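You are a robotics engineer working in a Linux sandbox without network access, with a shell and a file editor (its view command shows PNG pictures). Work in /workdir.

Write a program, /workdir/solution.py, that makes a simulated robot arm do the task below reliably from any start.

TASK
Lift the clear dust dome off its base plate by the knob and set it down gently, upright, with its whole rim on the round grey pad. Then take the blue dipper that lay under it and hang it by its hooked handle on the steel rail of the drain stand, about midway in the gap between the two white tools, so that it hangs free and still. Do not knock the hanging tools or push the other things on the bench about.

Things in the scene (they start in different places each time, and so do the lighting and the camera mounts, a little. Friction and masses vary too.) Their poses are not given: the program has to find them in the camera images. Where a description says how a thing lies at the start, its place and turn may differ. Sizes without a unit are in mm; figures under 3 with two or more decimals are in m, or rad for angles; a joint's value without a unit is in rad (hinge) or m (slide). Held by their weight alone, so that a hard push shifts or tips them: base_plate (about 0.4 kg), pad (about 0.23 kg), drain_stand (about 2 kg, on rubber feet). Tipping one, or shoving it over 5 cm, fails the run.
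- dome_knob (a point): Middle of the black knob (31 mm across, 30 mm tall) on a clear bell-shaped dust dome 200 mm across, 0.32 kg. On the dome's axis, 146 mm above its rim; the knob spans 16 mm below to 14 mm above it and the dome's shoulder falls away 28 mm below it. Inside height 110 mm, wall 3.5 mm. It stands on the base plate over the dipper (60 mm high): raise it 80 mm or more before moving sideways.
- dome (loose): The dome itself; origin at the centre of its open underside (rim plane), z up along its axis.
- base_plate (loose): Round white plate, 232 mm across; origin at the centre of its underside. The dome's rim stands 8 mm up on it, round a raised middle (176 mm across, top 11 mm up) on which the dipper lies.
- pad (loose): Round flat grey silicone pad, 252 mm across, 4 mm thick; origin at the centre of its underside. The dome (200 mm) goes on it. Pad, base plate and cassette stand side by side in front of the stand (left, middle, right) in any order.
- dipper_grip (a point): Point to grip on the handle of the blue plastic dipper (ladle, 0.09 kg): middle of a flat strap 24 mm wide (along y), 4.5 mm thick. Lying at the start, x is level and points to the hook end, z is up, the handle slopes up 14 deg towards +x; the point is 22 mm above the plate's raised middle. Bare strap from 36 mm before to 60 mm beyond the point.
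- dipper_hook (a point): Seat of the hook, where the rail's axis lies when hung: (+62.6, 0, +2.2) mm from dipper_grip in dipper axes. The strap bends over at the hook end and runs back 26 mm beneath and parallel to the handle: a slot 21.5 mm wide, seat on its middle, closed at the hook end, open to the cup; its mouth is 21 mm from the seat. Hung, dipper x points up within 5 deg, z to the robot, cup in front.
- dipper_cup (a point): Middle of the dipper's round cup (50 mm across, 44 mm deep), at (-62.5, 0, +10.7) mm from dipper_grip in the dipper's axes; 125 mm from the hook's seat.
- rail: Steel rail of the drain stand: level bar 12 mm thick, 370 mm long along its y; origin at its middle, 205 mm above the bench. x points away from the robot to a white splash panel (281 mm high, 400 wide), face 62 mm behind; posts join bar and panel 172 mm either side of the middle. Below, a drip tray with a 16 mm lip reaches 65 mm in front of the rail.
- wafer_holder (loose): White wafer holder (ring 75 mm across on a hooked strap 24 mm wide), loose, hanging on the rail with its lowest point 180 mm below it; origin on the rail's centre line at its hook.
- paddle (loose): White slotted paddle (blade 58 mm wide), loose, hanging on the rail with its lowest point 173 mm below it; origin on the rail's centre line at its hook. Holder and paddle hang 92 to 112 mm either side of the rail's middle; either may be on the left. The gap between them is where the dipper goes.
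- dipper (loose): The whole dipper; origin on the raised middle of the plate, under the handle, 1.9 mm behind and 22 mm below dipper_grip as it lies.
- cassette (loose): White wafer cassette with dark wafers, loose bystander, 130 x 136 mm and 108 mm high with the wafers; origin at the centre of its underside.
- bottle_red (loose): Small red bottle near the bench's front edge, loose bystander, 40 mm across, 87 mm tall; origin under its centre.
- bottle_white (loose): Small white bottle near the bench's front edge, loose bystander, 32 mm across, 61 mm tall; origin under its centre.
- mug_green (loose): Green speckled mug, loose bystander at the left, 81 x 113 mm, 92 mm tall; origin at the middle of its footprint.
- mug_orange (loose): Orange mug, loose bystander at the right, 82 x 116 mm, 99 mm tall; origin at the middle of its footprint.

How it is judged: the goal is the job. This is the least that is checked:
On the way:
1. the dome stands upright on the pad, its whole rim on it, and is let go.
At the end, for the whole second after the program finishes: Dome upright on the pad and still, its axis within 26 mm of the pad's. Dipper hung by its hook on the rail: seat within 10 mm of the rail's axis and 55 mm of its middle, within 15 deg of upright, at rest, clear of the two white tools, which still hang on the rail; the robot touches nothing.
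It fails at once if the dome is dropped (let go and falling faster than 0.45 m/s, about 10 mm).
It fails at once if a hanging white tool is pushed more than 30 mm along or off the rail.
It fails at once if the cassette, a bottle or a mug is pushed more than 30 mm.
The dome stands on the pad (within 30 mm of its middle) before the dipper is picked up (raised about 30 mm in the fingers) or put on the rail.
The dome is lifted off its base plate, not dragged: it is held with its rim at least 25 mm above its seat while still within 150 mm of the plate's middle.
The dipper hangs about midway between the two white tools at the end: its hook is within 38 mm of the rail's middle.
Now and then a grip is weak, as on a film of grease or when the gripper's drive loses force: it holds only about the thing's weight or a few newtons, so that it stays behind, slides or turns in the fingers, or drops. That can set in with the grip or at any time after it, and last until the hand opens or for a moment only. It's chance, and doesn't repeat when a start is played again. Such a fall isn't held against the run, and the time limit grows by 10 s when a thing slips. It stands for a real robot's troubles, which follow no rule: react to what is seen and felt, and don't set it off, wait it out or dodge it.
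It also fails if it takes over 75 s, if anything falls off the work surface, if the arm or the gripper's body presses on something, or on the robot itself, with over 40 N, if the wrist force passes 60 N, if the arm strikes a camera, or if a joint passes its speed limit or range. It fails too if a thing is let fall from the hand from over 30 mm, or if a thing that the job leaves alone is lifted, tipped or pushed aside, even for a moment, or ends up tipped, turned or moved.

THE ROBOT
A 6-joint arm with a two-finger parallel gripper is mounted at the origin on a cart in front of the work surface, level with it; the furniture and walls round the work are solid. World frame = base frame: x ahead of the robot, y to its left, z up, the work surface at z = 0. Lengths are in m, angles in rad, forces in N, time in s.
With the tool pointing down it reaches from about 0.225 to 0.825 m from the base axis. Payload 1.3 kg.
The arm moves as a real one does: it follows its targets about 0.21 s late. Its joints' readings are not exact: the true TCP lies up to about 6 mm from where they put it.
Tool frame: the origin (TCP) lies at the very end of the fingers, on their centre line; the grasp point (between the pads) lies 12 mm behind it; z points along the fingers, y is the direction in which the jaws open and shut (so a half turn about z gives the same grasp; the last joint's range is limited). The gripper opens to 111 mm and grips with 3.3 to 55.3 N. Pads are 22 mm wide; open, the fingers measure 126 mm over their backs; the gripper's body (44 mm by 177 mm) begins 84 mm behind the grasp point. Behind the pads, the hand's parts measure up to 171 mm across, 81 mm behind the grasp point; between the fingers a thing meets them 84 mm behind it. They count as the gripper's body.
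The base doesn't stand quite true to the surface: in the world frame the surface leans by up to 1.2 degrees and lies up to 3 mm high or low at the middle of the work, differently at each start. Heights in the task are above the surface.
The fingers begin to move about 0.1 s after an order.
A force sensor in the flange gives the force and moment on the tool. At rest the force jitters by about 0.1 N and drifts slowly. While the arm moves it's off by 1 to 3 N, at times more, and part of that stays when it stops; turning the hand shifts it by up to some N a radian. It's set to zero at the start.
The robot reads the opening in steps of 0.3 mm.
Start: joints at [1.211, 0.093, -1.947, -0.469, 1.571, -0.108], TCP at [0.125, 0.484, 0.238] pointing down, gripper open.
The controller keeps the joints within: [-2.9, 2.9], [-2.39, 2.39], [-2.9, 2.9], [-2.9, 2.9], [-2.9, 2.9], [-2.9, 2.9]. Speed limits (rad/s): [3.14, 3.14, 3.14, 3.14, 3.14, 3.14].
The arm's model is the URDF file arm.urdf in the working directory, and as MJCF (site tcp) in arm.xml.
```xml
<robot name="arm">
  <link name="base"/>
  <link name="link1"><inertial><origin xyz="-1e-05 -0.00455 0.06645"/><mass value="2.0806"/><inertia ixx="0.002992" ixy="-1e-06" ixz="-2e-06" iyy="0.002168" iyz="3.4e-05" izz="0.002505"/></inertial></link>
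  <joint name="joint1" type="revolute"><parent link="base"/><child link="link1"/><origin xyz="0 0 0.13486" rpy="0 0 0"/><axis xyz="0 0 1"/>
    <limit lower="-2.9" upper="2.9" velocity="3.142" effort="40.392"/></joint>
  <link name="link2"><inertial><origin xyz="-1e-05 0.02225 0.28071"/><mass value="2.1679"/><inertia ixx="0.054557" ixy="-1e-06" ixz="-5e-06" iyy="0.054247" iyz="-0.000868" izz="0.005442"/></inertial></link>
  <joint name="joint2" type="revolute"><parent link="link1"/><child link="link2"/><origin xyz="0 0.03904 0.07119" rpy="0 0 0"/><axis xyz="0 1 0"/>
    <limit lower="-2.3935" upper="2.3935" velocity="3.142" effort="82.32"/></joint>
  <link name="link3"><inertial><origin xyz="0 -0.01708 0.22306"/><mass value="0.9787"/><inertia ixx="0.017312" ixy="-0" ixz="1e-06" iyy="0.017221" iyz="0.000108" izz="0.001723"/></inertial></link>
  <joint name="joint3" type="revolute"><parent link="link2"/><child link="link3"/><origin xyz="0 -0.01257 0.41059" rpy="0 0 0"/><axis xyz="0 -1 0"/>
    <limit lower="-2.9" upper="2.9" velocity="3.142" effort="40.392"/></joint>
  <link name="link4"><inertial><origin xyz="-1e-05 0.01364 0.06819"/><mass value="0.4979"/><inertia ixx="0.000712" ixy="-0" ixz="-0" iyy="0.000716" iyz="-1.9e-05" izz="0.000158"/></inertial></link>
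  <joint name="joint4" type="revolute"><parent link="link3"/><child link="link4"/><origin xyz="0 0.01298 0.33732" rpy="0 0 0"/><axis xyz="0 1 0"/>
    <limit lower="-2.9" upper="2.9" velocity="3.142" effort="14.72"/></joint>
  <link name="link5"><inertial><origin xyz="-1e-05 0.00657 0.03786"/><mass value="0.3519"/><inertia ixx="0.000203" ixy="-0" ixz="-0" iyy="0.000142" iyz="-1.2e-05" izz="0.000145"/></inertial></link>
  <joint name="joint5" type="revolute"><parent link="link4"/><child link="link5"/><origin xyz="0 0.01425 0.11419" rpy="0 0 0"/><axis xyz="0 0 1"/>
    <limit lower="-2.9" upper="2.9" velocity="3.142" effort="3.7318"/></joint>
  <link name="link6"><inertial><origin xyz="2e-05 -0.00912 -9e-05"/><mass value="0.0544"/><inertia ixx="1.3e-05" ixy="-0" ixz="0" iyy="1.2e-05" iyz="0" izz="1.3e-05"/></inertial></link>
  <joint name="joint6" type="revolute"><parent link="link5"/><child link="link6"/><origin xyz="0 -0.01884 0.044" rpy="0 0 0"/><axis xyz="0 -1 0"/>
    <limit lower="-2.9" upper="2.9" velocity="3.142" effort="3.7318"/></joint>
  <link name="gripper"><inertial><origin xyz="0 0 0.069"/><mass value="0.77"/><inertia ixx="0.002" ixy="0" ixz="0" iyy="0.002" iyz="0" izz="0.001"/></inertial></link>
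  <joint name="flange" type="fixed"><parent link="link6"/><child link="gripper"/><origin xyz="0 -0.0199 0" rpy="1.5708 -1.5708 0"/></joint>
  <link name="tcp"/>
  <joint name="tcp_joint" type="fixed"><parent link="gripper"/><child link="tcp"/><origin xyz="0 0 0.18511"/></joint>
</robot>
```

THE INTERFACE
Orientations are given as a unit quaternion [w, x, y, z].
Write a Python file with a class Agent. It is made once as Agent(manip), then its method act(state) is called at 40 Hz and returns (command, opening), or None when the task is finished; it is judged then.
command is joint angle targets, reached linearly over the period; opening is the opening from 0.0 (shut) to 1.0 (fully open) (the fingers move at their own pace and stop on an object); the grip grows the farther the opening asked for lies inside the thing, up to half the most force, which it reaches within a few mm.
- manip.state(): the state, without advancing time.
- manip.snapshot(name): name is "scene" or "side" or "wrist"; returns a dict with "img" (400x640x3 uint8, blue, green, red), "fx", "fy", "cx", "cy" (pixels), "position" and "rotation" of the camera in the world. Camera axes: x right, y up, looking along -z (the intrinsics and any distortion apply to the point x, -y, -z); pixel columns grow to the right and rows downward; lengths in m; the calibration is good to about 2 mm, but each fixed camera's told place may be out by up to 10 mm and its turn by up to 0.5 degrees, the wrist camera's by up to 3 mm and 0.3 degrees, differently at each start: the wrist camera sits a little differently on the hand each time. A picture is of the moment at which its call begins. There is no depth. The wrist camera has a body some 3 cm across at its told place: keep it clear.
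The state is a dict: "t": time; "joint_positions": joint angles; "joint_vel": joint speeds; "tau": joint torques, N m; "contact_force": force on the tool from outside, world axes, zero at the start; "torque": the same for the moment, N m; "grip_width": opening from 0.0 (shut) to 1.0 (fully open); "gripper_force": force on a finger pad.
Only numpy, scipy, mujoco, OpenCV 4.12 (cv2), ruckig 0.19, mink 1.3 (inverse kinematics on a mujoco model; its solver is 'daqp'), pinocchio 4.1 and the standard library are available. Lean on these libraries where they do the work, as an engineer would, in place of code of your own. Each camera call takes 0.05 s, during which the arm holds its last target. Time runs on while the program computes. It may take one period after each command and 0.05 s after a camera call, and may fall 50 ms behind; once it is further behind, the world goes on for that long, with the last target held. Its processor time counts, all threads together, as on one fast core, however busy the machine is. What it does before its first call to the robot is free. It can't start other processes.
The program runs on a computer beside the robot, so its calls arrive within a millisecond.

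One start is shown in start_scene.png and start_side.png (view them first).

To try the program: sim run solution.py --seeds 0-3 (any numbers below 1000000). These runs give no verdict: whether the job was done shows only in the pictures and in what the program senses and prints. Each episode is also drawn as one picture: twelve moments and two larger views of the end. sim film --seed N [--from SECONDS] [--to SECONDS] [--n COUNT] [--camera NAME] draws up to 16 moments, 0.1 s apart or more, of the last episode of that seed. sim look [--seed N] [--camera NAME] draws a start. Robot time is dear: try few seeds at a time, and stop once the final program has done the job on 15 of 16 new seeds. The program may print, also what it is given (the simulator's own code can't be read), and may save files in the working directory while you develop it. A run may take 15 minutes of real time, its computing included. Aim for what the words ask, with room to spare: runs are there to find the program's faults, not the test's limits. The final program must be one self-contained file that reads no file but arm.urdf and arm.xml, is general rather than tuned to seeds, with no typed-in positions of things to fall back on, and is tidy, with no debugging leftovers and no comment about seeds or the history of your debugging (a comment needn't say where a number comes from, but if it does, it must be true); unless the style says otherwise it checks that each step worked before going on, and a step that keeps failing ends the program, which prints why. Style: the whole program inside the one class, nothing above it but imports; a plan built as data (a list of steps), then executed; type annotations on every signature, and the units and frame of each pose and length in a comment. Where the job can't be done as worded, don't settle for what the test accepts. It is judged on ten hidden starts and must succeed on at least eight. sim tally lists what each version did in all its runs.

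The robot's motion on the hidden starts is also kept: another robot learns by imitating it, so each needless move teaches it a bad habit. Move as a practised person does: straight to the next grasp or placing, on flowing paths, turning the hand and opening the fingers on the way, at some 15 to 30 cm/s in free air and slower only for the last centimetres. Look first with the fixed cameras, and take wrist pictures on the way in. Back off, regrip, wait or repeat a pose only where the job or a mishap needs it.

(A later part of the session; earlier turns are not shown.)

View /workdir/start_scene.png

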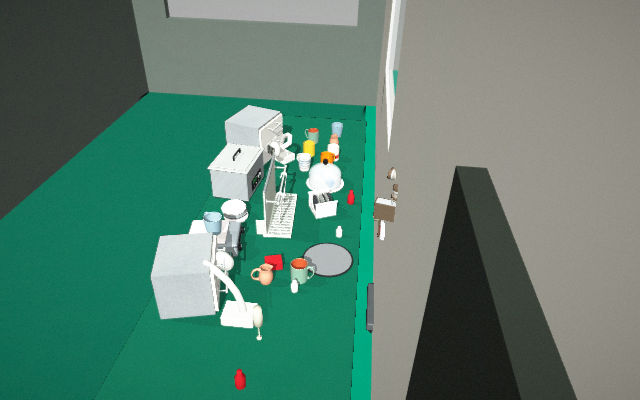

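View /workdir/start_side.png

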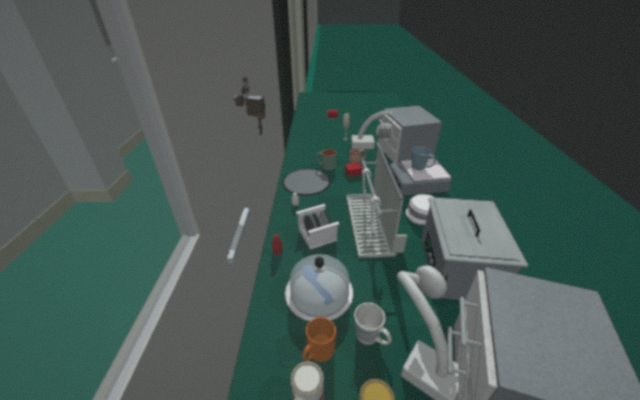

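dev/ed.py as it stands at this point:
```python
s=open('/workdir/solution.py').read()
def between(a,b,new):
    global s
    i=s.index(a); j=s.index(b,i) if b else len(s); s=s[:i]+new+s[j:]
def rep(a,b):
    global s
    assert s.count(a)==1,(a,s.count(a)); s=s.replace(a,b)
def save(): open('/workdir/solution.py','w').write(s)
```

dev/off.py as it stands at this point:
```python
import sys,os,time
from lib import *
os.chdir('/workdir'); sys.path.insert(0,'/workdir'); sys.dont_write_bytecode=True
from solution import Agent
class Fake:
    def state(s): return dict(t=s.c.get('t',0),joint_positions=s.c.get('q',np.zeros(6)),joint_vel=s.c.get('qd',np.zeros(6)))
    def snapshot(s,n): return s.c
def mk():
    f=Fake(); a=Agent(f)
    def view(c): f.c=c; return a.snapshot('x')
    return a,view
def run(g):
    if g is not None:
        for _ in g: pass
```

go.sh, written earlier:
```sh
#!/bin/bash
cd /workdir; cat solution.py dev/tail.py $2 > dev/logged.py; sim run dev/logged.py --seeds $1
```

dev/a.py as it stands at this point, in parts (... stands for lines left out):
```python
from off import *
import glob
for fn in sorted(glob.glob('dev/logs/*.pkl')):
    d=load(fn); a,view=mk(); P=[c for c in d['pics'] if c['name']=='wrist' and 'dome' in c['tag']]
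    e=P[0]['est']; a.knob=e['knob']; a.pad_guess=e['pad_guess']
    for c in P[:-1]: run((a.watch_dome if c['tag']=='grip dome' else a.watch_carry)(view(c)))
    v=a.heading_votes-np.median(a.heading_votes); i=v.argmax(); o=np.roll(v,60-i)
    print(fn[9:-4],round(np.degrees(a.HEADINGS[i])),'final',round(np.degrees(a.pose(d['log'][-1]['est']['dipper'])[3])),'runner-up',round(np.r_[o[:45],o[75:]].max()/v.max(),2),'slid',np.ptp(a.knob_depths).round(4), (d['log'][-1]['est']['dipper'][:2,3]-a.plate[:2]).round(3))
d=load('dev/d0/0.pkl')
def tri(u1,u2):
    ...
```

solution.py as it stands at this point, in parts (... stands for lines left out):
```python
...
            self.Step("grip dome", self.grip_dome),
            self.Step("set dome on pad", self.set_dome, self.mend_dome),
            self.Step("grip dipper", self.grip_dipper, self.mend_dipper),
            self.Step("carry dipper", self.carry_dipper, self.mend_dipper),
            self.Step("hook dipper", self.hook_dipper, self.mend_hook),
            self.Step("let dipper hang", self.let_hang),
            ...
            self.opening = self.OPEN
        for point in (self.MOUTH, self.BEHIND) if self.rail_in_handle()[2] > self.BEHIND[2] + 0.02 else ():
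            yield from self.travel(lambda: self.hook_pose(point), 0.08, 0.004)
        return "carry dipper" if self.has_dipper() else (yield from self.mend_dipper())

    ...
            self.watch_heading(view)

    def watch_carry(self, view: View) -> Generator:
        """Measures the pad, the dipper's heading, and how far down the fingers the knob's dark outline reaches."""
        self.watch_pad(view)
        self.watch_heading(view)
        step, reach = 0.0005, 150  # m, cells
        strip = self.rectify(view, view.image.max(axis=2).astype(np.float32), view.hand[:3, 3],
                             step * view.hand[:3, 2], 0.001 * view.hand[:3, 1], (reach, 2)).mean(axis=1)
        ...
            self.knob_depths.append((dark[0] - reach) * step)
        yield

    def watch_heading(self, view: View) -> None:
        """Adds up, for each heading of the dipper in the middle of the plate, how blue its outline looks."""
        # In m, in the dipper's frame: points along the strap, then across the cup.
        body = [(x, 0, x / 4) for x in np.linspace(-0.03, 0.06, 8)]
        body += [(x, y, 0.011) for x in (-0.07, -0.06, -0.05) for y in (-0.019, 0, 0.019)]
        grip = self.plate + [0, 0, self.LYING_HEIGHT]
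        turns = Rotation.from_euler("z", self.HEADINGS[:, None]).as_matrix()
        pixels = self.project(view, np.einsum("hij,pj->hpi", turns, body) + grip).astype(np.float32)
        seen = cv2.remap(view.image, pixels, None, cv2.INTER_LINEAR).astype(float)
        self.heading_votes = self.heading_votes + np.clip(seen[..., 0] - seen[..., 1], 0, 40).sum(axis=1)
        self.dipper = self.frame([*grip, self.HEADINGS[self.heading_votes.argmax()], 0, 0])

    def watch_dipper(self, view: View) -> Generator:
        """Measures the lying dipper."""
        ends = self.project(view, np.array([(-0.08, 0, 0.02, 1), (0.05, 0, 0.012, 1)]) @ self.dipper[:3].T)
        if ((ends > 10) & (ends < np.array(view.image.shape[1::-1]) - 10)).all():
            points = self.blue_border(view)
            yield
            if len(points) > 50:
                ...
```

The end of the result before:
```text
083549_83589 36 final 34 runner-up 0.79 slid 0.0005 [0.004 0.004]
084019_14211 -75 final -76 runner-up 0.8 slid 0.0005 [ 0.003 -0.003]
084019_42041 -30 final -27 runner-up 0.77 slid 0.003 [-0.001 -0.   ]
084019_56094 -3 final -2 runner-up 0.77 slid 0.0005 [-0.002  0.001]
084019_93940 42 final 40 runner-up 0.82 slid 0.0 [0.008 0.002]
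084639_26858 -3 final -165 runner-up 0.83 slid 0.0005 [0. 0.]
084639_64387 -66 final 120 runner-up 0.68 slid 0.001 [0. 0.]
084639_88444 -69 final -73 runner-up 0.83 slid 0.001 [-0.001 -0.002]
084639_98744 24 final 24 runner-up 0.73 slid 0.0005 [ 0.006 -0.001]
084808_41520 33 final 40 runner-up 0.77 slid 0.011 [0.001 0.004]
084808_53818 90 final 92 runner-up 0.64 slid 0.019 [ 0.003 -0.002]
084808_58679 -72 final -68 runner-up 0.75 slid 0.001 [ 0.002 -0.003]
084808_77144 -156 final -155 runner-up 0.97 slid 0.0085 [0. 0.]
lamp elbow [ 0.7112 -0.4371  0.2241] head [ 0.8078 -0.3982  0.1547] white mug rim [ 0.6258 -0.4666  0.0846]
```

```bash
cd /workdir/dev; python3 - <<'E'
from ed import *
between("    def watch_heading(","    def watch_dipper(",'''    def watch_heading(self, view: View) -> None:
        """Adds up, for each heading of the dipper on the plate, how blue its axis is and how wide its cup end."""
        # In m, in the dipper's frame: points along its axis, then either side of the cup, then of the hook.
        body = [(x, 0, max(x / 4, 0)) for x in np.linspace(-0.07, 0.07, 12)]
        body += [(end * x, y, 0.011) for end in (-1, 1) for x in (0.05, 0.06, 0.07) for y in (-0.018, 0.018)]
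        grip = self.plate + [0, 0, self.LYING_HEIGHT]
        turns = Rotation.from_euler("z", self.HEADINGS[:, None]).as_matrix()
        pixels = self.project(view, np.einsum("hij,pj->hpi", turns, body) + grip).astype(np.float32)
        blue, green, _ = cv2.split(cv2.remap(view.image, pixels, None, cv2.INTER_LINEAR).astype(np.float32))
        visible = blue > 0.3 * np.median(blue)  # not behind the knob or a finger, nor outside the picture
        if visible.mean() > 0.7:
            tint = np.clip(blue - green - np.median((blue - green)[visible]) - 6, -6, 12) * visible
            cup, hook = tint[:, 12:].reshape(-1, 2, 3, 2).min(axis=3).sum(axis=2).T
            self.heading_votes = self.heading_votes + tint[:, :12].sum(axis=1) + 2 * (cup - hook)
        self.dipper = self.frame([*grip, self.HEADINGS[self.heading_votes.argmax()], 0, 0])

''')
save()
E
sed -i "s/'slid',np.ptp(a.knob_depths).round(4)/'slid',(np.array(a.knob_depths)*1000).round().astype(int)/; /^d=load('dev\/d0/,\$d" a.py; python3 a.py
```

```text
083549_83589 33 final 34 runner-up 0.56 slid [-45 -45 -45 -45 -45 -45 -46 -46] [0.004 0.004]
084019_14211 -75 final -76 runner-up 0.66 slid [-44 -44 -44 -44 -44 -44 -44 -44 -44] [ 0.003 -0.003]
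084019_42041 -24 final -27 runner-up 0.61 slid [-40 -39 -41 -42 -42 -42 -42 -42 -42] [-0.001 -0.   ]
084019_56094 -3 final -2 runner-up 0.63 slid [-38 -38 -38 -38 -38 -39 -39 -39 -38] [-0.002  0.001]
084019_93940 42 final 40 runner-up 0.47 slid [-30 -30 -30 -30 -30 -30 -30 -30 -30 -30] [0.008 0.002]
084639_26858 0 final -165 runner-up 0.65 slid [-40 -40 -40 -40 -40 -40 -40 -39 -39 -40 -40 -40 -40 -39] [0. 0.]
084639_64387 -66 final 120 runner-up 0.7 slid [-42 -42 -42 -42 -42 -42 -43 -43 -43 -43 -43 -43] [0. 0.]
084639_88444 -69 final -73 runner-up 0.59 slid [-40 -40 -40 -40 -40 -40 -40 -40 -40 -40 -40 -41 -40 -40 -40] [-0.001 -0.002]
084639_98744 27 final 24 runner-up 0.58 slid [-43 -43 -43 -43 -44 -44 -44 -44 -44 -44 -44 -43 -43] [ 0.006 -0.001]
084808_41520 36 final 40 runner-up 0.59 slid [-40 -40 -41 -41 -40 -41 -42 -42 -42 -42 -50 -50 -51 -50 -50 -50 -50] [0.001 0.004]
084808_53818 93 final 92 runner-up 0.56 slid [-36 -38 -28 -28 -26 -21 -36 -40 -40 -40 -38 -34 -35 -36] [ 0.003 -0.002]
084808_58679 -69 final -68 runner-up 0.62 slid [-42 -42 -42 -42 -42 -42 -43 -43 -43 -42 -42 -42 -42] [ 0.002 -0.003]
084808_77144 18 final -155 runner-up 0.62 slid [-32 -32 -32 -40 -40 -40 -40 -40 -40 -40 -40] [0. 0.]
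```

```bash
cd /workdir/dev; cat > a.py <<'E'
from off import *
import glob
rows=[]
for k,idx in (('41520',(0,8,9,10,11,14)),('53818',(0,2,5,6,8,11)),('77144',(0,1,2,3,4,8))):
    d=load(glob.glob(f'dev/logs/*{k}.pkl')[0]); P=[c for c in d['pics'] if c['tag']=='set dome on pad']
    rows.append(np.hstack([cv2.convertScaleAbs(cv2.resize(P[i]['img'][200:360,200:360],None,fx=2,fy=2),alpha=1.5) for i in idx]))
    L=[l for l in d['log'] if l['step']=='set dome on pad'][3:-25]; print(k,[round(P[i]['t'],1) for i in idx],[(round(l['t'],2),round(l['gripper_force'],1)) for l in L if l['gripper_force']<26][:8])
cv2.imwrite('dev/o.png',np.vstack(rows))
E
python3 a.py
```

View /workdir/dev/o.png

```text
41520 [5.4, 7.6, 7.9, 8.2, 8.5, 9.3] []
53818 [3.5, 4.1, 4.9, 5.2, 5.7, 6.6] []
77144 [3.8, 4.1, 4.4, 4.6, 4.9, 6.0] []
```

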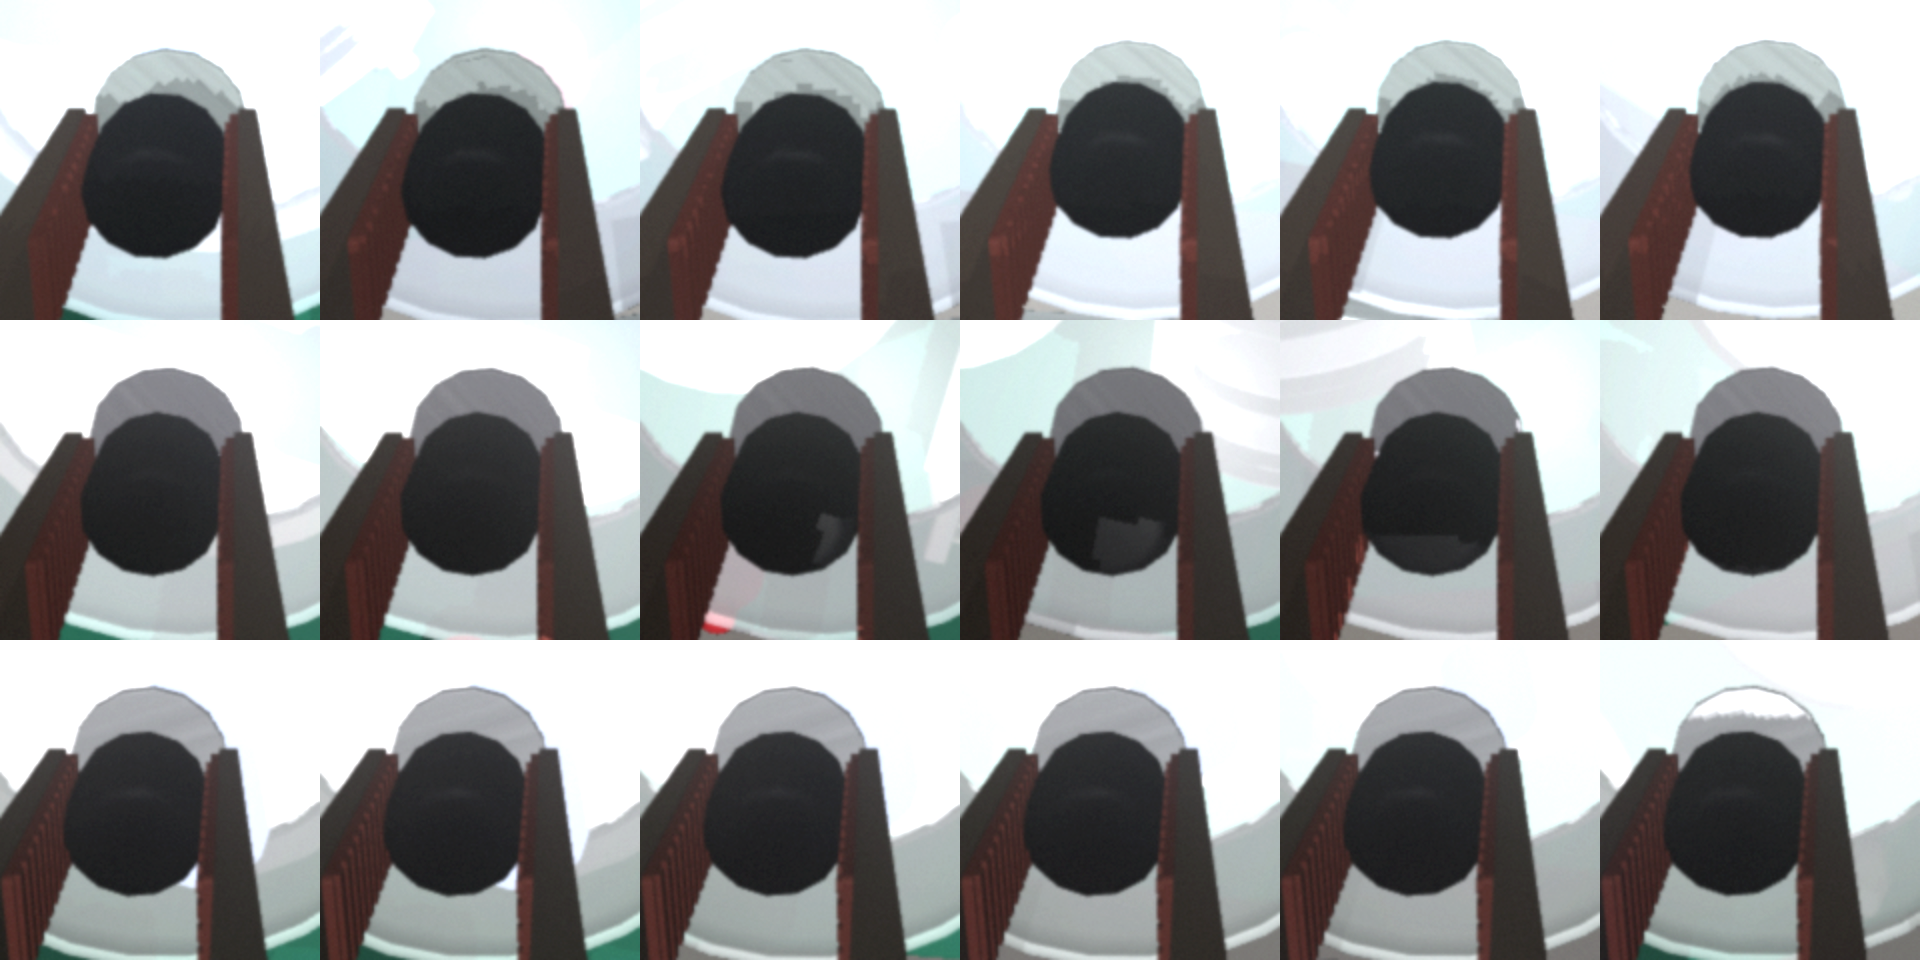

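```bash
cd /workdir/dev; python3 - <<'E'
from ed import *
between("        step, reach = 0.0005, 150","    def watch_heading(",'''        step, reach = 0.0005, 80  # m, cells along the hand's z
        strip = self.rectify(view, view.image.max(axis=2).astype(np.float32), view.hand[:3, 3],
                             step * view.hand[:3, 2], 0.001 * view.hand[:3, 1], (reach, 2)).mean(axis=1)
        rise = np.nan_to_num(np.log(strip[4:] / (strip[:-4] + 10) + 0.01)) * (np.arange(len(strip) - 4) > reach - 20)
        if rise.max() > 0.5:
            self.knob_depths.append((rise.argmax() - reach) * step)
        yield

''')
rep("and how far down the fingers the knob's dark outline reaches.","and where along the fingers the held knob's top is.")
save()
E
cat > a.py <<'E'
from off import *
import glob
for fn in sorted(glob.glob('dev/logs/*.pkl')):
    d=load(fn); a,view=mk(); P=[c for c in d['pics'] if c['tag']=='set dome on pad']; a.pad_guess=P[0]['est']['pad_guess']
    for c in P[:-1]: run(a.watch_carry(view(c)))
    print(fn[9:-4],(np.array(a.knob_depths)*1000).round().astype(int))
E
python3 a.py
cat > inj_drop.py <<'E'

_Logged=Agent
class Agent(_Logged):
    """Dev only: opens the fingers once during the dipper's carry."""
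    def act(s,st):
        r=super().act(st)
        if r is None: return r
        if s._step=='carry dipper' and not hasattr(s,'_t0'): s._t0=st['t']+DELAY
        if hasattr(s,'_t0') and s._t0<st['t']<s._t0+0.35: return r[0],0.27
        return r
E
(cat inj_drop.py; echo "DELAY=1.0") > inj.py; ./go.sh 15 dev/inj.py; python3 rep.py "" 11 22 >/dev/null; wc -l ../solution.py
```

```text
083549_83589 [29 29 29 29 29 29 29 29]
084019_14211 [28 28 28 28 28 28 28 28 28]
084019_42041 [28 28 28 28 28 28 28 28 28]
084019_56094 [34 34 34 34 34 34 34 34 34]
084019_93940 [38 38 38 38 38 38 38 38 38 38]
084639_26858 [32 32 32 32 32 32 32 32 32 32 32 32 32 32]
084639_64387 [29 29 29 29 29 29 29 29 29 29 29 29]
084639_88444 [30 30 30 30 30 30 30 30 30 30 30 30 30 30 30]
084639_98744 [30 30 30 30 30 30 30 30 30 30 30 30 30]
084808_41520 [30 30 30 30 30 30 30 30 30 30 23 23 23 23 23 23 23]
084808_53818 [30 30 30 30 30 30 30 30 30 30 30 30 29 30]
084808_58679 [30 30 30 30 30 30 30 30 30 30 30 30 30]
084808_77144 [30 30 30 30 30 30 30 30 30 30 30]
seed 15: ran (23.27 s, 0.15 s of it while the program computed)
  peaks (forces smoothed over 0.04 s; joint_speed as a share of its limit): {'wrist_N': 6.09, 'joint_speed': 0.53}
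  printed:
    log 090103_77144
    13.3 s, carry dipper: the dipper slipped from the fingers
    16.4 s, grip dipper: cannot see the dipper
    18.2 s, grip dipper: cannot see the dipper
    20.1 s, grip dipper: cannot see the dipper
    22.0 s, grip dipper: cannot see the dipper
    Giving up: 'grip dipper' keeps failing (cannot see the dipper).
    survey@0.0 grip dome@0.3 set dome on pad@3.9 grip dipper@8.5 carry dipper@11.7 grip dipper@13.9 grip dipper@17.0 grip dipper@18.9 grip dipper@20.8
seed 15 drawn, picture: /workdir/pics/film_35_15.png
1 run
890 ../solution.py
```

View /workdir/dev/o.png

```bash
cd /workdir; cat solution.py
```

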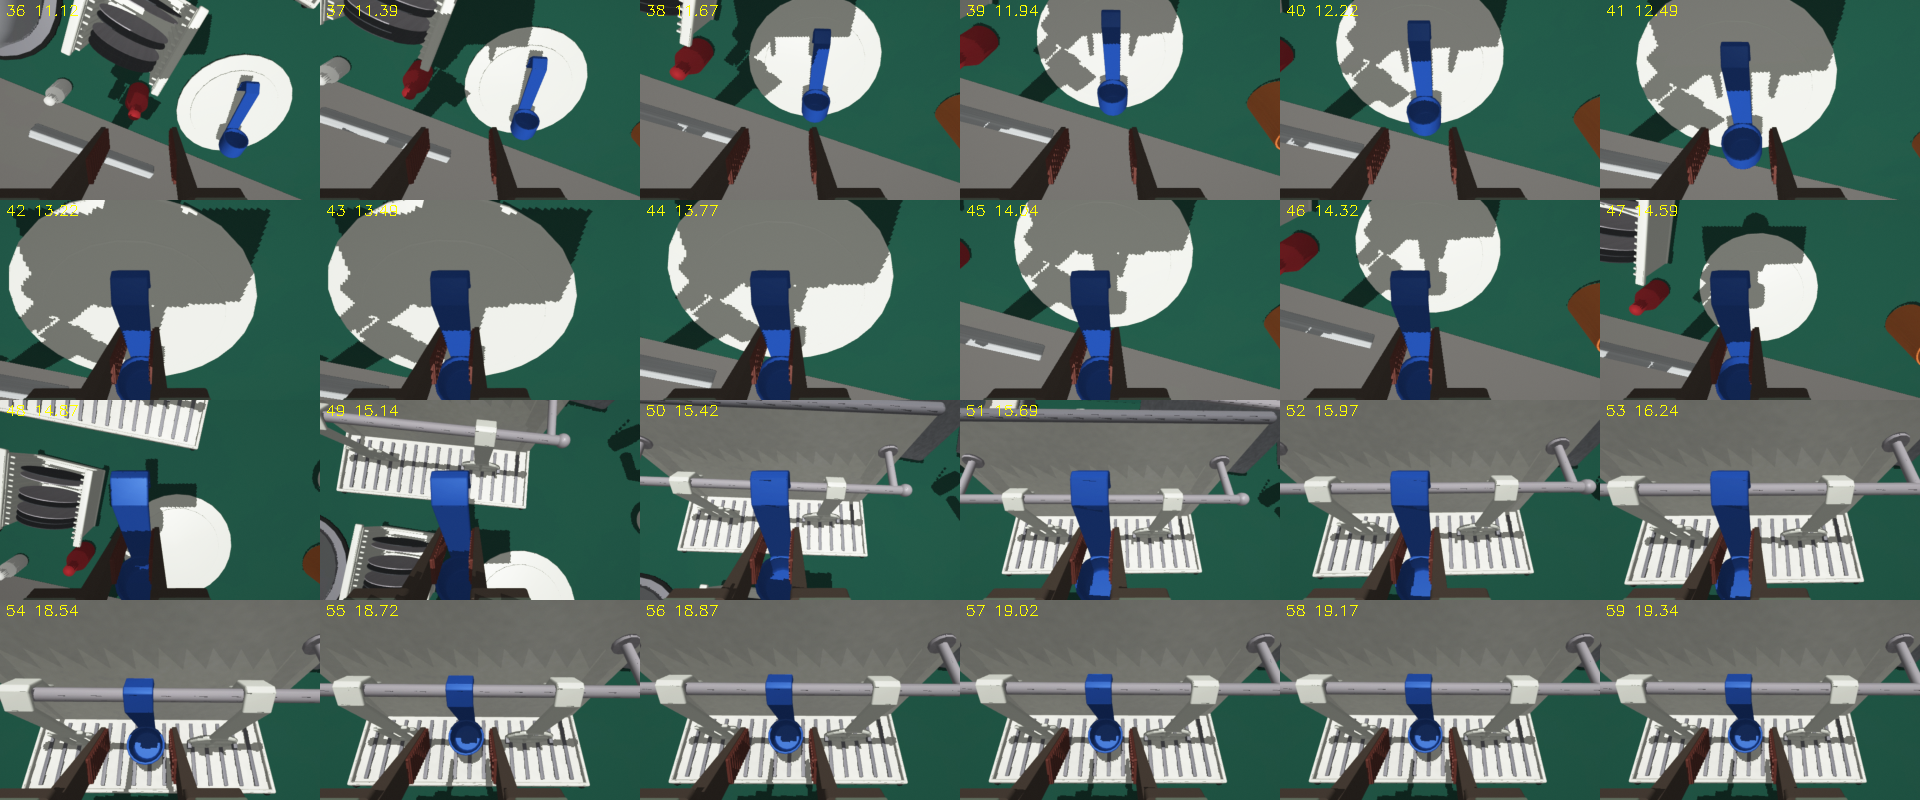

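```text
from __future__ import annotations

from collections import Counter, deque
from collections.abc import Callable, Generator
from typing import Any, NamedTuple

import cv2
import mink
import mujoco
import numpy as np
import ruckig
from scipy.optimize import least_squares
from scipy.spatial.transform import Rotation


class Agent:
    """Moves the dust dome to the pad, then hangs the dipper on the rail.

    Lengths are in m, angles in rad, forces in N, times in s; everything is in the world
    frame unless a comment names another.
    A *pose* is [x, y, z, yaw, tilt, roll]; positive tilt raises the x axis.
    A *frame* is the 4x4 matrix of a pose.
    The *hand frame* lies at the grasp point, x towards the wrist camera, y along the jaws'
    travel, z back along the fingers, so at zero tilt the fingers point straight down.
    The *handle frame* is the dipper's frame tilted so that x runs along the strap.
    Steps are generators that yield once per control period.
    """

    class Mishap(Exception):
        """A step's check failed; the message says why."""

    class Step(NamedTuple):
        name: str
        run: Callable[[], Generator]
        mend: Callable[[], Generator] | None = None  # after a mishap; returns the step to go on from

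    class View(NamedTuple):
        image: np.ndarray  # blue, green, red
        lens: np.ndarray  # 3x3 intrinsics, pixels
        camera: np.ndarray  # frame of the camera: x right, y down, z ahead
        hand: np.ndarray  # frame of the hand when the picture was taken
        sweep: float  # m/s, the hand's level speed then, which blurs the picture

    PERIOD = 0.025  # s
    TRIES = 4  # mishaps in one step that end the program
    FAST = 0.26  # m/s in free air
    TURN_RATE = 1.2  # rad/s of the hand
    JOINT_RATE = 2.4  # rad/s, cap on the joint targets

    STROKE = 0.111  # m between the open pads
    OPEN = 0.056  # m between the pads round the knob or the strap
    TIP = 0.012  # m from the grasp point to the TCP
    PAD_HALF = 0.011  # m, half the width of a finger pad

    KNOB_HEIGHT = 0.146  # m above the dome's rim
    KNOB_WIDTH = 0.030  # m between the pads when gripped
    SEAT_HEIGHT = 0.008  # m above the bench: the dome's rim on the plate
    CARRY_HEIGHT = 0.135  # m above the bench: the carried rim, clear of the cassette
    PAD_RADIUS, PAD_HEIGHT = 0.126, 0.004  # m
    BENCH_SLOPE = 0.021  # rad, at most

    RAIL_HEIGHT, RAIL_RADIUS = 0.205, 0.006  # m
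    TRAY_FRONT, TRAY_HALF, TRAY_HEIGHT = 0.065, 0.200, 0.016  # m before the rail, along it, up

    STRAP_WIDTH = 0.024  # m
    STRAP_SLOPE = np.radians(14)  # of the handle frame in the dipper's frame
    LYING_HEIGHT = 0.033  # m above the bench: dipper_grip on the plate
    HEADINGS = np.radians(np.arange(-180, 180, 3))  # tried for the lying dipper
    HEEL = (-0.075, 0.0, -0.021)  # m, in the dipper's frame: where the cup end rests
    GRASP_TILT = np.radians(-24)  # of the hand; more would bring the camera down to the cassette
    PLUMB = np.radians(91.5)  # tilt of the freely hanging dipper
    # Where the rail's axis passes as the hook goes on, in the handle frame (m):
    # behind the lip, in the slot's mouth, on the seat.
    BEHIND, MOUTH, SEAT = (0.020, 0.0, -0.050), (0.025, 0.0, -0.0145), (0.0605, 0.0, -0.013)

    def __init__(self, manip: Any) -> None:
        cv2.setNumThreads(1)
        self.manip = manip
        self.arm = mink.Configuration(mujoco.MjModel.from_xml_path("arm.xml"))
        self.tcp_task = mink.FrameTask("tcp", "site", position_cost=1.0, orientation_cost=0.3)
        self.hand_to_tcp = self.frame([0, 0, -self.TIP, 0, 0, np.pi])
        self.knob_shape = [self.lathe([(-0.0155, 0.0105), (-0.010, 0.015), (0.0095, 0.015), (0.014, 0.010)])]
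        self.dipper_shape = self.model_dipper()

        self.state: dict[str, Any] = {}
        self.forces: deque[np.ndarray] = deque(maxlen=16)  # N, the latest wrist readings
        self.joints = np.zeros(6)  # rad, the last targets
        self.sent_at = 0.0  # s
        self.pictured_at = 0.0  # s
        self.lead = 0.0  # s by which the next target runs ahead
        self.opening = self.OPEN  # m
        self.goal = np.zeros(6)  # hand pose at which all strokes under way will end
        self.strokes: list[tuple[float, ruckig.Trajectory, np.ndarray]] = []  # start, profile, pose change

        self.knob = np.zeros(3)  # m, middle of the knob
        self.knob_depths: list[float] = []  # m, z in the hand frame of the held knob, picture by picture
        self.dome_moved = False
        self.plate = np.zeros(3)  # m, middle of the plate's underside
        self.pad = np.zeros(3)  # m, middle of the pad's top
        self.pad_guess = np.zeros(3)  # m, the same as the fixed cameras see it
        self.pad_votes: np.ndarray | float = 0.0  # the wrist pictures' evidence round pad_guess
        self.rail = np.eye(4)  # frame of the rail
        self.dipper = np.eye(4)  # frame of the dipper, at dipper_grip
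        self.heading_votes = np.zeros(len(self.HEADINGS))
        self.held = np.eye(4)  # frame of the gripped dipper in the hand frame
        self.hang_tilt = 0.0  # rad, of the hand at the rail
        self.seen = dict.fromkeys(("knob", "dipper", "tray", "rail"), -np.inf)  # s, last measured from the wrist

        self.plan = [
            self.Step("survey", self.survey),
            self.Step("grip dome", self.grip_dome),
            self.Step("set dome on pad", self.set_dome, self.mend_dome),
            self.Step("grip dipper", self.grip_dipper, self.mend_dipper),
            self.Step("carry dipper", self.carry_dipper, self.mend_dipper),
            self.Step("hook dipper", self.hook_dipper, self.mend_hook),
            self.Step("let dipper hang", self.let_hang),
            self.Step("check dipper", self.check_hanging, self.mend_dipper),
        ]
        self.program = self.execute()

    # ---- Execution ----

    def act(self, state: dict[str, Any]) -> tuple[np.ndarray, float] | None:
        if not self.state:
            self.joints = np.array(state["joint_positions"])
            self.goal = self.pose(self.hand_at(self.joints))
        self.state = state
        self.forces.append(np.array(state["contact_force"]))
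        self.lead = 0.0
        try:
            next(self.program)
        except StopIteration:
            return None
        due = self.now() + self.PERIOD + self.lead
        change = self.solve(self.goal - self.remaining(due), self.joints) - self.joints
        allowed = self.JOINT_RATE * np.clip(due - self.sent_at, self.PERIOD, 3 * self.PERIOD)
        self.joints = self.joints + change * allowed / max(allowed, np.abs(change).max())
        self.sent_at = due
        return self.joints, self.opening / self.STROKE

    def execute(self) -> Generator:
        names = [step.name for step in self.plan]
        mishaps: Counter[str] = Counter()
        index, mending = 0, False
        while index < len(self.plan):
            step = self.plan[index]
            try:
                if mending:
                    index, mending = names.index((yield from step.mend())), False
                else:
                    yield from step.run()
                    index += 1
            except self.Mishap as why:
                self.halt()
                mishaps[step.name] += 1
                mending = step.mend is not None
                print(f"{self.now():.1f} s, {step.name}: {why}")
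                if mishaps[step.name] >= self.TRIES:
                    print(f"Giving up: '{step.name}' keeps failing ({why}).")
                    return
        print(f"Done after {self.now():.1f} s.")

    # ---- Steps ----

    def survey(self) -> Generator:
        """Finds knob, pad and stand roughly with the fixed cameras."""
        views = [self.snapshot("scene"), self.snapshot("side")]
        self.knob = self.find_knob(views)
        self.plate = self.knob - [0, 0, self.KNOB_HEIGHT + self.SEAT_HEIGHT]
        self.pad = self.pad_guess = self.find_pad(views)
        self.rail = self.find_stand(views)
        yield

    def grip_dome(self) -> Generator:
        yaw = np.arctan2(self.knob[1], self.knob[0])

        def above(height: float) -> Callable[[], np.ndarray]:
            return lambda: np.r_[self.knob + [0, 0, height], yaw, 0, 0]

        self.opening = self.OPEN
        yield from self.travel(above(0.08), self.FAST, 0.06, self.watch_dome)
        yield from self.ensure_seen("knob", self.watch_dome)
        yield from self.travel(above(0.025), 0.15, 0.025, self.watch_dome)
        yield from self.travel(above(-0.002), 0.06, 0.0, self.watch_dome, self.bump_guard(12.0))
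        yield from self.close_on("knob", self.KNOB_WIDTH)

    def set_dome(self) -> Generator:
        start = self.goal.copy()
        yaw = np.arctan2(self.pad[1], self.pad[0])
        rest = self.plate[2] + self.PAD_HEIGHT + self.KNOB_HEIGHT  # m, z of the knob on the pad
        doubt = 0.005 + self.BENCH_SLOPE * np.linalg.norm(self.pad[:2] - self.plate[:2])  # m, in rest
        lift = self.CARRY_HEIGHT if np.linalg.norm(self.pad[:2] - start[:2]) > 0.05 else 0.04  # m
        self.dome_moved, self.knob_depths = True, []

        def rim_at(height: float) -> np.ndarray:
            slid = self.knob_depths[0] - self.knob_depths[-1] if self.knob_depths else 0.0
            return np.r_[self.pad[:2], rest + height + slid - 0.002, yaw, 0, 0]

        def holding() -> bool:
            self.knob = np.r_[self.hand()[:2, 3], rest]
            return self.check_grip("dome", self.KNOB_WIDTH)

        yield from self.travel(lambda: np.r_[start[:2], rim_at(lift)[2], start[3:]], self.FAST, 0.4 * lift, self.watch_carry, holding)
        yield from self.travel(lambda: rim_at(lift), self.FAST, 0.06, self.watch_carry, holding)
        loaded = np.median(self.forces, axis=0)[2]  # N, with the dome's weight

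        def landed() -> bool:
            return holding() or self.forces[-1][2] - loaded > 6.5

        if not (yield from self.travel(lambda: rim_at(doubt + 0.004), 0.2, 0.005, self.watch_carry, landed)):
            yield from self.travel(lambda: rim_at(-doubt - 0.004), 0.025, 0.0, guard=landed)
        self.halt(at_hand=True)
        yield from self.let_go()

        clear = self.goal + [0, 0, 0.07, 0, 0, 0]
        yield from self.travel(lambda: clear, self.FAST, 0.05)
        self.seen["knob"] = -np.inf
        yield from self.ensure_seen("knob", self.watch_knob)
        miss = np.linalg.norm(self.knob[:2] - self.pad[:2])
        if miss > 0.016 or abs(self.knob[2] - rest) > doubt + 0.008:
            raise self.Mishap(f"the dome does not stand right on the pad ({miss * 1000:.0f} mm off its middle)")

    def grip_dipper(self) -> Generator:
        def above(height: float) -> Callable[[], np.ndarray]:
            return lambda: np.r_[self.dipper[:3, 3] + [0, 0, height], self.pose(self.dipper)[3], self.GRASP_TILT, 0]

        self.opening = self.OPEN
        near = np.linalg.norm((above(0)() - self.goal)[[0, 1, 3]] * [1, 1, 0.1]) < 0.03
        if not near:
            yield from self.travel(above(0.17), self.FAST, 0.06, self.watch_dipper)
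        yield from self.travel(above(0.07), 0.22, 0.05, self.watch_dipper)
        yield from self.ensure_seen("dipper", self.watch_dipper)
        yield from self.travel(above(0.025), 0.15, 0.02, self.watch_dipper)
        yield from self.travel(above(0.002), 0.06, 0.0, self.watch_dipper, self.bump_guard(8.0))
        yield from self.close_on("strap", self.STRAP_WIDTH)
        self.held = np.linalg.inv(self.hand()) @ self.dipper

    def carry_dipper(self) -> Generator:
        def over_rail() -> np.ndarray:
            return self.hook_pose(self.BEHIND) + [-0.02, 0, 0.07, 0, 0, 0]

        lifted = np.r_[self.goal[:2], max(self.goal[2], self.plate[2] + 0.21), self.goal[3:]]
        self.choose_hang_tilt()
        yield from self.travel(lambda: lifted, self.FAST, 0.07, self.watch_held, self.holding_dipper)
        yield from self.travel(over_rail, self.FAST, 0.045, self.watch_hook, self.holding_dipper)
        for thing in ("rail", "dipper"):
            yield from self.ensure_seen(thing, self.watch_hook)
        if not self.can_hook():
            raise self.Mishap("the dipper has shifted too far in the fingers")

    def hook_dipper(self) -> Generator:
        def ready() -> bool:
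            if not self.can_hook():
                raise self.Mishap("the dipper has shifted too far in the fingers")
            return self.holding_dipper()

        yield from self.travel(lambda: self.hook_pose(self.BEHIND), 0.16, 0.025, self.watch_hook, ready)
        bumped = self.bump_guard(5.0)
        yield from self.travel(lambda: self.hook_pose(self.MOUTH), 0.08, 0.003, self.watch_hook, lambda: ready() or bumped())
        yield from self.travel(lambda: self.hook_pose(self.SEAT), 0.06, 0.014, guard=lambda: ready() or bumped())

    def let_hang(self) -> Generator:
        """With the grip eased, lets the rail turn the dipper plumb in the fingers; then lets go."""
        yield from self.ease_grip()
        yield from self.travel(self.plumb_pose, 0.06, 0.0, guard=self.bump_guard(6.0))
        yield from self.let_go()

    def check_hanging(self) -> Generator:
        """Draws the hand back and watches until the dipper hangs still."""
        away = self.pose(self.frame(self.plumb_pose()) @ self.frame([0, 0, 0.07, 0, 0, 0]))
        yield from self.travel(lambda: away, 0.15, 0.003)
        tilts: list[float] = []
        deadline = self.now() + 6.0
        while len(tilts) < 4 or np.ptp(tilts[-4:]) > 0.008:
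            tilt = yield from self.hanging_tilt((yield from self.picture()))
            if tilt is None:
                raise self.Mishap("the dipper is not on the rail")
            if self.now() > deadline:
                raise self.Mishap("the dipper keeps swinging")
            tilts.append(tilt)
            yield from self.pause(0.05)

    # ---- Mending ----

    def mend_dome(self) -> Generator:
        """Opens the hand on a dome that slipped or stands wrong, and lets it come to rest."""
        self.opening = self.OPEN
        yield from self.pause(0.3)
        return "grip dome"

    def mend_hook(self) -> Generator:
        """Backs the hand off the rail the way it came."""
        if not self.has_dipper():
            self.opening = self.OPEN
        for point in (self.MOUTH, self.BEHIND) if self.rail_in_handle()[2] > self.BEHIND[2] + 0.02 else ():
            yield from self.travel(lambda: self.hook_pose(point), 0.08, 0.004)
        return "carry dipper" if self.has_dipper() else (yield from self.mend_dipper())

    def mend_dipper(self) -> Generator:
        """Lays a badly held dipper back on the plate, or finds where a lost one has gone."""
        if self.has_dipper():
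            yield from self.lay_down()
        self.opening = self.OPEN
        yield from self.pause(0.5)
        if (yield from self.hanging_tilt((yield from self.picture()))) is not None:
            return "check dipper"
< truncated lines 307-652 >
...lse)
        return np.array([(r * np.cos(a), r * np.sin(a), z) for z, r in rings for a in angles])

    def model_dipper(self) -> list[np.ndarray]:
        """The dipper as convex parts: their corner points in m, in the dipper's frame."""
        # In mm, in the handle frame: the strap's centre line (x, z) and its bevelled section (y, z).
        bends = np.array([(-75.4, 0), (60, 0), (71.5, -11), (71.5, -15), (60.5, -26), (47.5, -26), (41.4, -30.3)])
        section = [(sy * y, sz * z) for y, z in ((10.6, 2.25), (11.8, 1.0)) for sy in (-1, 1) for sz in (-1, 1)]
        parts = []
        for start, end in zip(bends, bends[1:]):
            run, rise = (end - start) / np.linalg.norm(end - start)
            parts.append(np.array([(x - h * rise, y, z + h * run) for x, z in (start, end) for y, h in section]) / 1000)
        cup = self.lathe([(-0.0386, 0.025), (-0.072, 0.0246), (-0.0783, 0.0223)])
        parts.append(cup[:, ::-1] + [0, 0, 0.0257])
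        return [part @ self.frame([0, 0, 0, 0, self.STRAP_SLOPE, 0])[:3, :3].T for part in parts]

    @staticmethod
    def border(level: np.ndarray, contour: np.ndarray, count: int) -> tuple[np.ndarray, np.ndarray]:
        """About count points of a contour moved onto the zero of level (pixels), and their inward normals."""
        points = contour[::max(1, len(contour) // count), 0]
        x, y = points[((points > 3) & (points < np.array(level.shape[::-1]) - 4)).all(axis=1)].T
        slope = np.c_[level[y, x + 1] - level[y, x - 1], level[y + 1, x] - level[y - 1, x]] / 2
        steep = np.linalg.norm(slope, axis=1, keepdims=True) + 1e-6
        return np.c_[x, y] - slope / steep * np.clip(level[y, x, None] / steep, -1.5, 1.5), slope / steep

    def blue_border(self, view: View) -> np.ndarray:
        """Points (pixels) on the dipper's silhouette, except where the fingers hide it."""
        blue, green, red = cv2.split(cv2.GaussianBlur(view.image.astype(np.float32), (5, 5), 0.8))
        tint, box = blue - green, np.ones((5, 5))
        sure = ((tint > 11) & (tint > 0.2 * blue) & (red < 0.7 * blue)).astype(np.uint8)
        level = tint - 0.5 * cv2.dilate(tint, box)
        mask = ((level > 0) & cv2.dilate(sure, box)) | cv2.erode(sure, box)
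        contours = [c for c in cv2.findContours(mask, cv2.RETR_EXTERNAL, cv2.CHAIN_APPROX_NONE)[0] if len(c) > 60]
        if not contours:
            return np.zeros((0, 2))
        points, inward = self.border(level, np.vstack(contours), 110)
        x, y = np.round(points - 2.5 * inward).astype(int).T
        tips = self.project(view, (view.hand @ [self.PAD_HALF + 0.003, 0, -self.TIP, 1])[:3])[1]  # image row
        finger = (y > tips) & (red[y, x] > 0.85 * green[y, x]) & (green[y, x] < 140)
        return points[~finger]

    def fit(self, view: View, shape: list[np.ndarray], points: np.ndarray, guess: np.ndarray,
            spread: list[float]) -> tuple[np.ndarray, float]:
        """Fits convex parts to silhouette points; returns their frame and the share of points that fit.

        spread is how far (m, rad) the leading entries of the pose may stray from guess, in its own frame.
        """
        corners, splits = np.vstack(shape), np.cumsum([len(part) for part in shape])[:-1]

        def moved(strays: np.ndarray) -> np.ndarray:
            return guess @ self.frame(np.r_[strays * spread, np.zeros(6 - len(spread))])

        def misfit(strays: np.ndarray) -> np.ndarray:
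            frame = moved(strays)
            outside = np.inf
            for part in np.split(self.project(view, corners @ frame[:3, :3].T + frame[:3, 3]), splits):
                hull = part[cv2.convexHull(part.astype(np.float32), returnPoints=False)[:, 0]] @ [1, 1j]
                sides = np.append(hull[1:], hull[0]) - hull
                outward = -1j * sides / (np.abs(sides) + 1e-9)
                reach = points @ [outward.real, outward.imag] - (hull * outward.conj()).real
                outside = np.minimum(outside, reach.max(axis=1))
            return np.r_[outside, strays]

        strays = np.zeros(len(spread))
        for scale in (6.0, 0.7):  # pixels
            result = least_squares(misfit, strays, loss="soft_l1", f_scale=scale, max_nfev=7, ftol=0.01)
            strays = result.x
        return moved(strays), float(np.mean(np.abs(result.fun[:len(points)]) < 1.5))

    def watch_knob(self, view: View) -> Generator:
        """Measures the knob: the round dark spot of its size nearest to where it is expected."""
        light = cv2.GaussianBlur(view.image.max(axis=2), (5, 5), 0.8)
        black = np.percentile(light[::4, ::4], 0.3)
        spots = []
        for limit in black + np.array([18, 36, 60, 90]):
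            for contour in cv2.findContours((light < limit).astype(np.uint8), cv2.RETR_LIST, cv2.CHAIN_APPROX_NONE)[0]:
                area = -cv2.contourArea(contour, oriented=True)  # negative for holes
                if area > 300:
                    (x, y), radius = cv2.minEnclosingCircle(cv2.convexHull(contour))
                    ray = view.camera[:3, :3] @ np.linalg.solve(view.lens, [x, y, 1])
                    place = view.camera[:3, 3] + ray * view.lens[0, 0] * 0.0163 * np.sqrt(np.pi * np.linalg.norm(ray) / area)
                    distance = np.linalg.norm(place - self.knob)
                    if area > 0.6 * np.pi * radius ** 2 and distance < 0.12:
                        spots.append((round(distance / 0.04), limit, place, contour))
        box = np.ones((7, 7))
        level = (cv2.dilate(light, box) / 2 + cv2.erode(light, box) / 2) - light
        for _, _, place, contour in sorted(spots, key=lambda spot: spot[:2])[:2]:
            points = self.border(level, contour, 50)[0]
            if len(points) > 40:
                frame, share = self.fit(view, self.knob_shape, points, self.frame([*place, 0, 0, 0]), [0.02] * 3)
                if share > 0.8:
                    # Blur spoils the distance told by size, but not the bearing.
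                    z = self.knob[2] + (frame[2, 3] - self.knob[2]) / (1 + (view.sweep / 0.08) ** 2)
                    eye = view.camera[:3, 3]
                    self.knob = eye + (frame[:3, 3] - eye) * (z - eye[2]) / (frame[2, 3] - eye[2])
                    self.seen["knob"] = self.now()
                    break
        yield

    def watch_pad(self, view: View) -> None:
        """Adds a picture's evidence for the pad's rim to that of the earlier ones."""
        search, rim = 12, 36  # cells
        votes = self.outline_votes(self.green_slopes(view, self.pad_guess, (search + rim,) * 2), *self.pad_outline())
        self.pad_votes = self.pad_votes + votes[rim:-rim, rim:-rim]
        if self.pad_votes.max() > 0.6:
            peak = np.maximum(self.pad_votes - 0.85 * self.pad_votes.max(), 0)
            cell = (np.indices(peak.shape) * peak).sum(axis=(1, 2)) / peak.sum() - search
            self.pad = self.pad_guess + np.r_[cell * self.CELL, 0]

    def watch_dome(self, view: View) -> Generator:
        """Measures the knob and the pad, and sees through the dome which way the dipper lies."""
        before = self.seen["knob"]
        yield from self.watch_knob(view)
        self.watch_pad(view)
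        if self.seen["knob"] > before and not self.dome_moved:
            self.plate = self.knob - [0, 0, self.KNOB_HEIGHT + self.SEAT_HEIGHT]
            self.watch_heading(view)

    def watch_carry(self, view: View) -> Generator:
        """Measures the pad, the dipper's heading, and where along the fingers the held knob's top is."""
        self.watch_pad(view)
        self.watch_heading(view)
        step, reach = 0.0005, 80  # m, cells along the hand's z
        strip = self.rectify(view, view.image.max(axis=2).astype(np.float32), view.hand[:3, 3],
                             step * view.hand[:3, 2], 0.001 * view.hand[:3, 1], (reach, 2)).mean(axis=1)
        rise = np.nan_to_num(np.log(strip[4:] / (strip[:-4] + 10) + 0.01)) * (np.arange(len(strip) - 4) > reach - 20)
        if rise.max() > 0.5:
            self.knob_depths.append((rise.argmax() - reach) * step)
        yield

    def watch_heading(self, view: View) -> None:
        """Adds up, for each heading of the dipper on the plate, how blue its axis is and how wide its cup end."""
        # In m, in the dipper's frame: points along its axis, then either side of the cup, then of the hook.
        body = [(x, 0, max(x / 4, 0)) for x in np.linspace(-0.07, 0.07, 12)]
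        body += [(end * x, y, 0.011) for end in (-1, 1) for x in (0.05, 0.06, 0.07) for y in (-0.018, 0.018)]
        grip = self.plate + [0, 0, self.LYING_HEIGHT]
        turns = Rotation.from_euler("z", self.HEADINGS[:, None]).as_matrix()
        pixels = self.project(view, np.einsum("hij,pj->hpi", turns, body) + grip).astype(np.float32)
        blue, green, _ = cv2.split(cv2.remap(view.image, pixels, None, cv2.INTER_LINEAR).astype(np.float32))
        visible = blue > 0.3 * np.median(blue)  # not behind the knob or a finger, nor outside the picture
        if visible.mean() > 0.7:
            tint = np.clip(blue - green - np.median((blue - green)[visible]) - 6, -6, 12) * visible
            cup, hook = tint[:, 12:].reshape(-1, 2, 3, 2).min(axis=3).sum(axis=2).T
            self.heading_votes = self.heading_votes + tint[:, :12].sum(axis=1) + 2 * (cup - hook)
        self.dipper = self.frame([*grip, self.HEADINGS[self.heading_votes.argmax()], 0, 0])

    def watch_dipper(self, view: View) -> Generator:
        """Measures the lying dipper."""
        ends = self.project(view, np.array([(-0.08, 0, 0.02, 1), (0.05, 0, 0.012, 1)]) @ self.dipper[:3].T)
        if ((ends > 10) & (ends < np.array(view.image.shape[1::-1]) - 10)).all():
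            points = self.blue_border(view)
            yield
            if len(points) > 50:
                level = self.frame([*self.pose(self.dipper)[:4], 0, 0])
                frame, share = self.fit(view, self.dipper_shape, points, level, [0.02, 0.02, 0.005, 0.3, 0.01, 0.01])
                if share > 0.75:
                    self.dipper, self.seen["dipper"] = frame, self.now()

    def watch_held(self, view: View) -> Generator:
        """Measures how the dipper sits in the fingers."""
        points = self.blue_border(view)
        yield
        if len(points) > 40:
            frame, share = self.fit(view, self.dipper_shape, points, view.hand @ self.held, [0.01, 0.004, 0.01, 0.02, 0.3, 0.02])
            if share > 0.75:
                self.held, self.seen["dipper"] = np.linalg.inv(view.hand) @ frame, self.now()

    def tray_edge(self, view: View, image: np.ndarray, near: list[float], outward: list[float],
                  half_length: float) -> np.ndarray | None:
        """The point (m) on a straight edge of the tray; near (m) and outward are in the rail's frame."""
        step, reach = 0.001, 40  # m, cells
        centre, out = np.r_[(self.rail @ [*near, 0, 1])[:2], self.TRAY_HEIGHT], self.rail[:3, :2] @ outward
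        along = np.cross(out, [0, 0, half_length / 12])
        green = self.bench_green(self.rectify(view, image, centre, along, step * out, (12, reach)))
        rise = np.nan_to_num(green[:, 6:] - green[:, :-6]).mean(axis=0)
        if rise.max() < 0.5:
            return None
        cells = np.arange(len(rise))
        weights = np.maximum(rise - 0.25, 0) * (np.abs(cells - rise.argmax()) < 8)
        return centre + step * out * (np.average(cells, weights=weights) + 3 - reach)

    def watch_tray(self, view: View) -> None:
        """Measures the rail's middle, height and turn by the edges of the tray under it."""
        image, eye = view.image.astype(np.float32), view.camera[:3, 3]
        if abs((eye - self.rail[:3, 3]) @ self.rail[:3, 1]) > self.TRAY_HALF:
            return
        edges = [self.tray_edge(view, image, [-self.TRAY_FRONT, side * 0.15], [-1, 0], 0.035) for side in (1, -1)]
        edges += [self.tray_edge(view, image, [-0.03, side * self.TRAY_HALF], [0, side], 0.02) for side in (1, -1)]
        if any(edge is None for edge in edges):
            return
        along = (edges[0] - edges[1]) / np.linalg.norm(edges[0] - edges[1])
        ahead = np.cross(along, [0, 0, 1])
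        scale = 2 * self.TRAY_HALF / ((edges[2] - edges[3]) @ along)
        front, _, left, right = eye + scale * (np.array(edges) - eye)
        middle = front + along * (((left + right) / 2 - front) @ along) + ahead * self.TRAY_FRONT
        middle[2] += self.RAIL_HEIGHT - self.TRAY_HEIGHT
        if self.seen["rail"] > 0:
            middle += ahead * ((self.rail[:3, 3] - middle) @ ahead)
        if abs(middle[2] - self.RAIL_HEIGHT) < 0.018:
            self.rail, self.seen["tray"] = self.frame([*middle, np.arctan2(ahead[1], ahead[0]), 0, 0]), self.now()

    def watch_rail(self, view: View) -> None:
        """Measures how far ahead the rail is: two borders a diameter apart, of steel bluer than its ground."""
        step, reach, radius = self.RAIL_RADIUS / 20, 60, 20  # m, cells, cells
        eye, (ahead, along, _, middle) = view.camera[:3, 3], self.rail[:3].T
        across = np.cross(along, middle - eye)
        across /= np.linalg.norm(across)
        strip = np.log(8 + self.rectify(view, view.image.astype(np.float32), middle, 0.002 * along, step * across, (32, reach)))
        bare = strip[(strip[..., 0] - strip[..., 1]).max(axis=1) < 0.25]  # in the picture, not behind the dipper
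        if len(bare) < 24:
            return
        shade, tint = np.median(bare[..., 1], axis=0), np.mean(bare[..., 0] - bare[..., 1], axis=0)
        jump, bluer = np.minimum(np.abs(shade[4:] - shade[:-4]), 0.25), tint[4:] - tint[:-4]
        score = np.sqrt(np.maximum(jump + 5 * bluer, 0)[:-2 * radius] * np.maximum(jump - 5 * bluer, 0)[2 * radius:])
        if score.max() > 0.12:
            ray = middle + across * step * (score.argmax() + 2 + radius - reach) - eye
            axis = eye + ray * (middle[2] - eye[2]) / ray[2]
            self.rail[:3, 3] += ahead * ((axis - middle) @ ahead)
            self.seen["rail"] = self.now()

    def watch_hook(self, view: View) -> Generator:
        self.watch_tray(view)
        if self.seen["tray"] > 0:
            self.watch_rail(view)
        yield from self.watch_held(view)

    def hanging_tilt(self, view: View) -> Generator:
        """Returns the tilt (rad) of the dipper if it is seen hanging by its hook near the rail's middle."""
        points = self.blue_border(view)
        yield
        if len(points) < 40:
            return None
        seat = self.frame([0, 0, 0, 0, self.STRAP_SLOPE, 0]) @ [*self.SEAT, 1]  # m, in the dipper's frame
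        guess = self.rail @ self.frame([0, 0, 0, 0, self.PLUMB, 0]) @ self.frame([*-seat[:3], 0, 0, 0])
        frame, share = self.fit(view, self.dipper_shape, points, guess, [0.005, 0.02, 0.02, 0.05, 0.3, 0.05])
        x, y, z, _ = np.linalg.inv(self.rail) @ frame @ seat
        if share < 0.6 or np.hypot(x, z) > 0.008 or abs(y) > 0.03:
            return None
        return self.PLUMB + self.pose(np.linalg.inv(guess) @ frame)[4]
```

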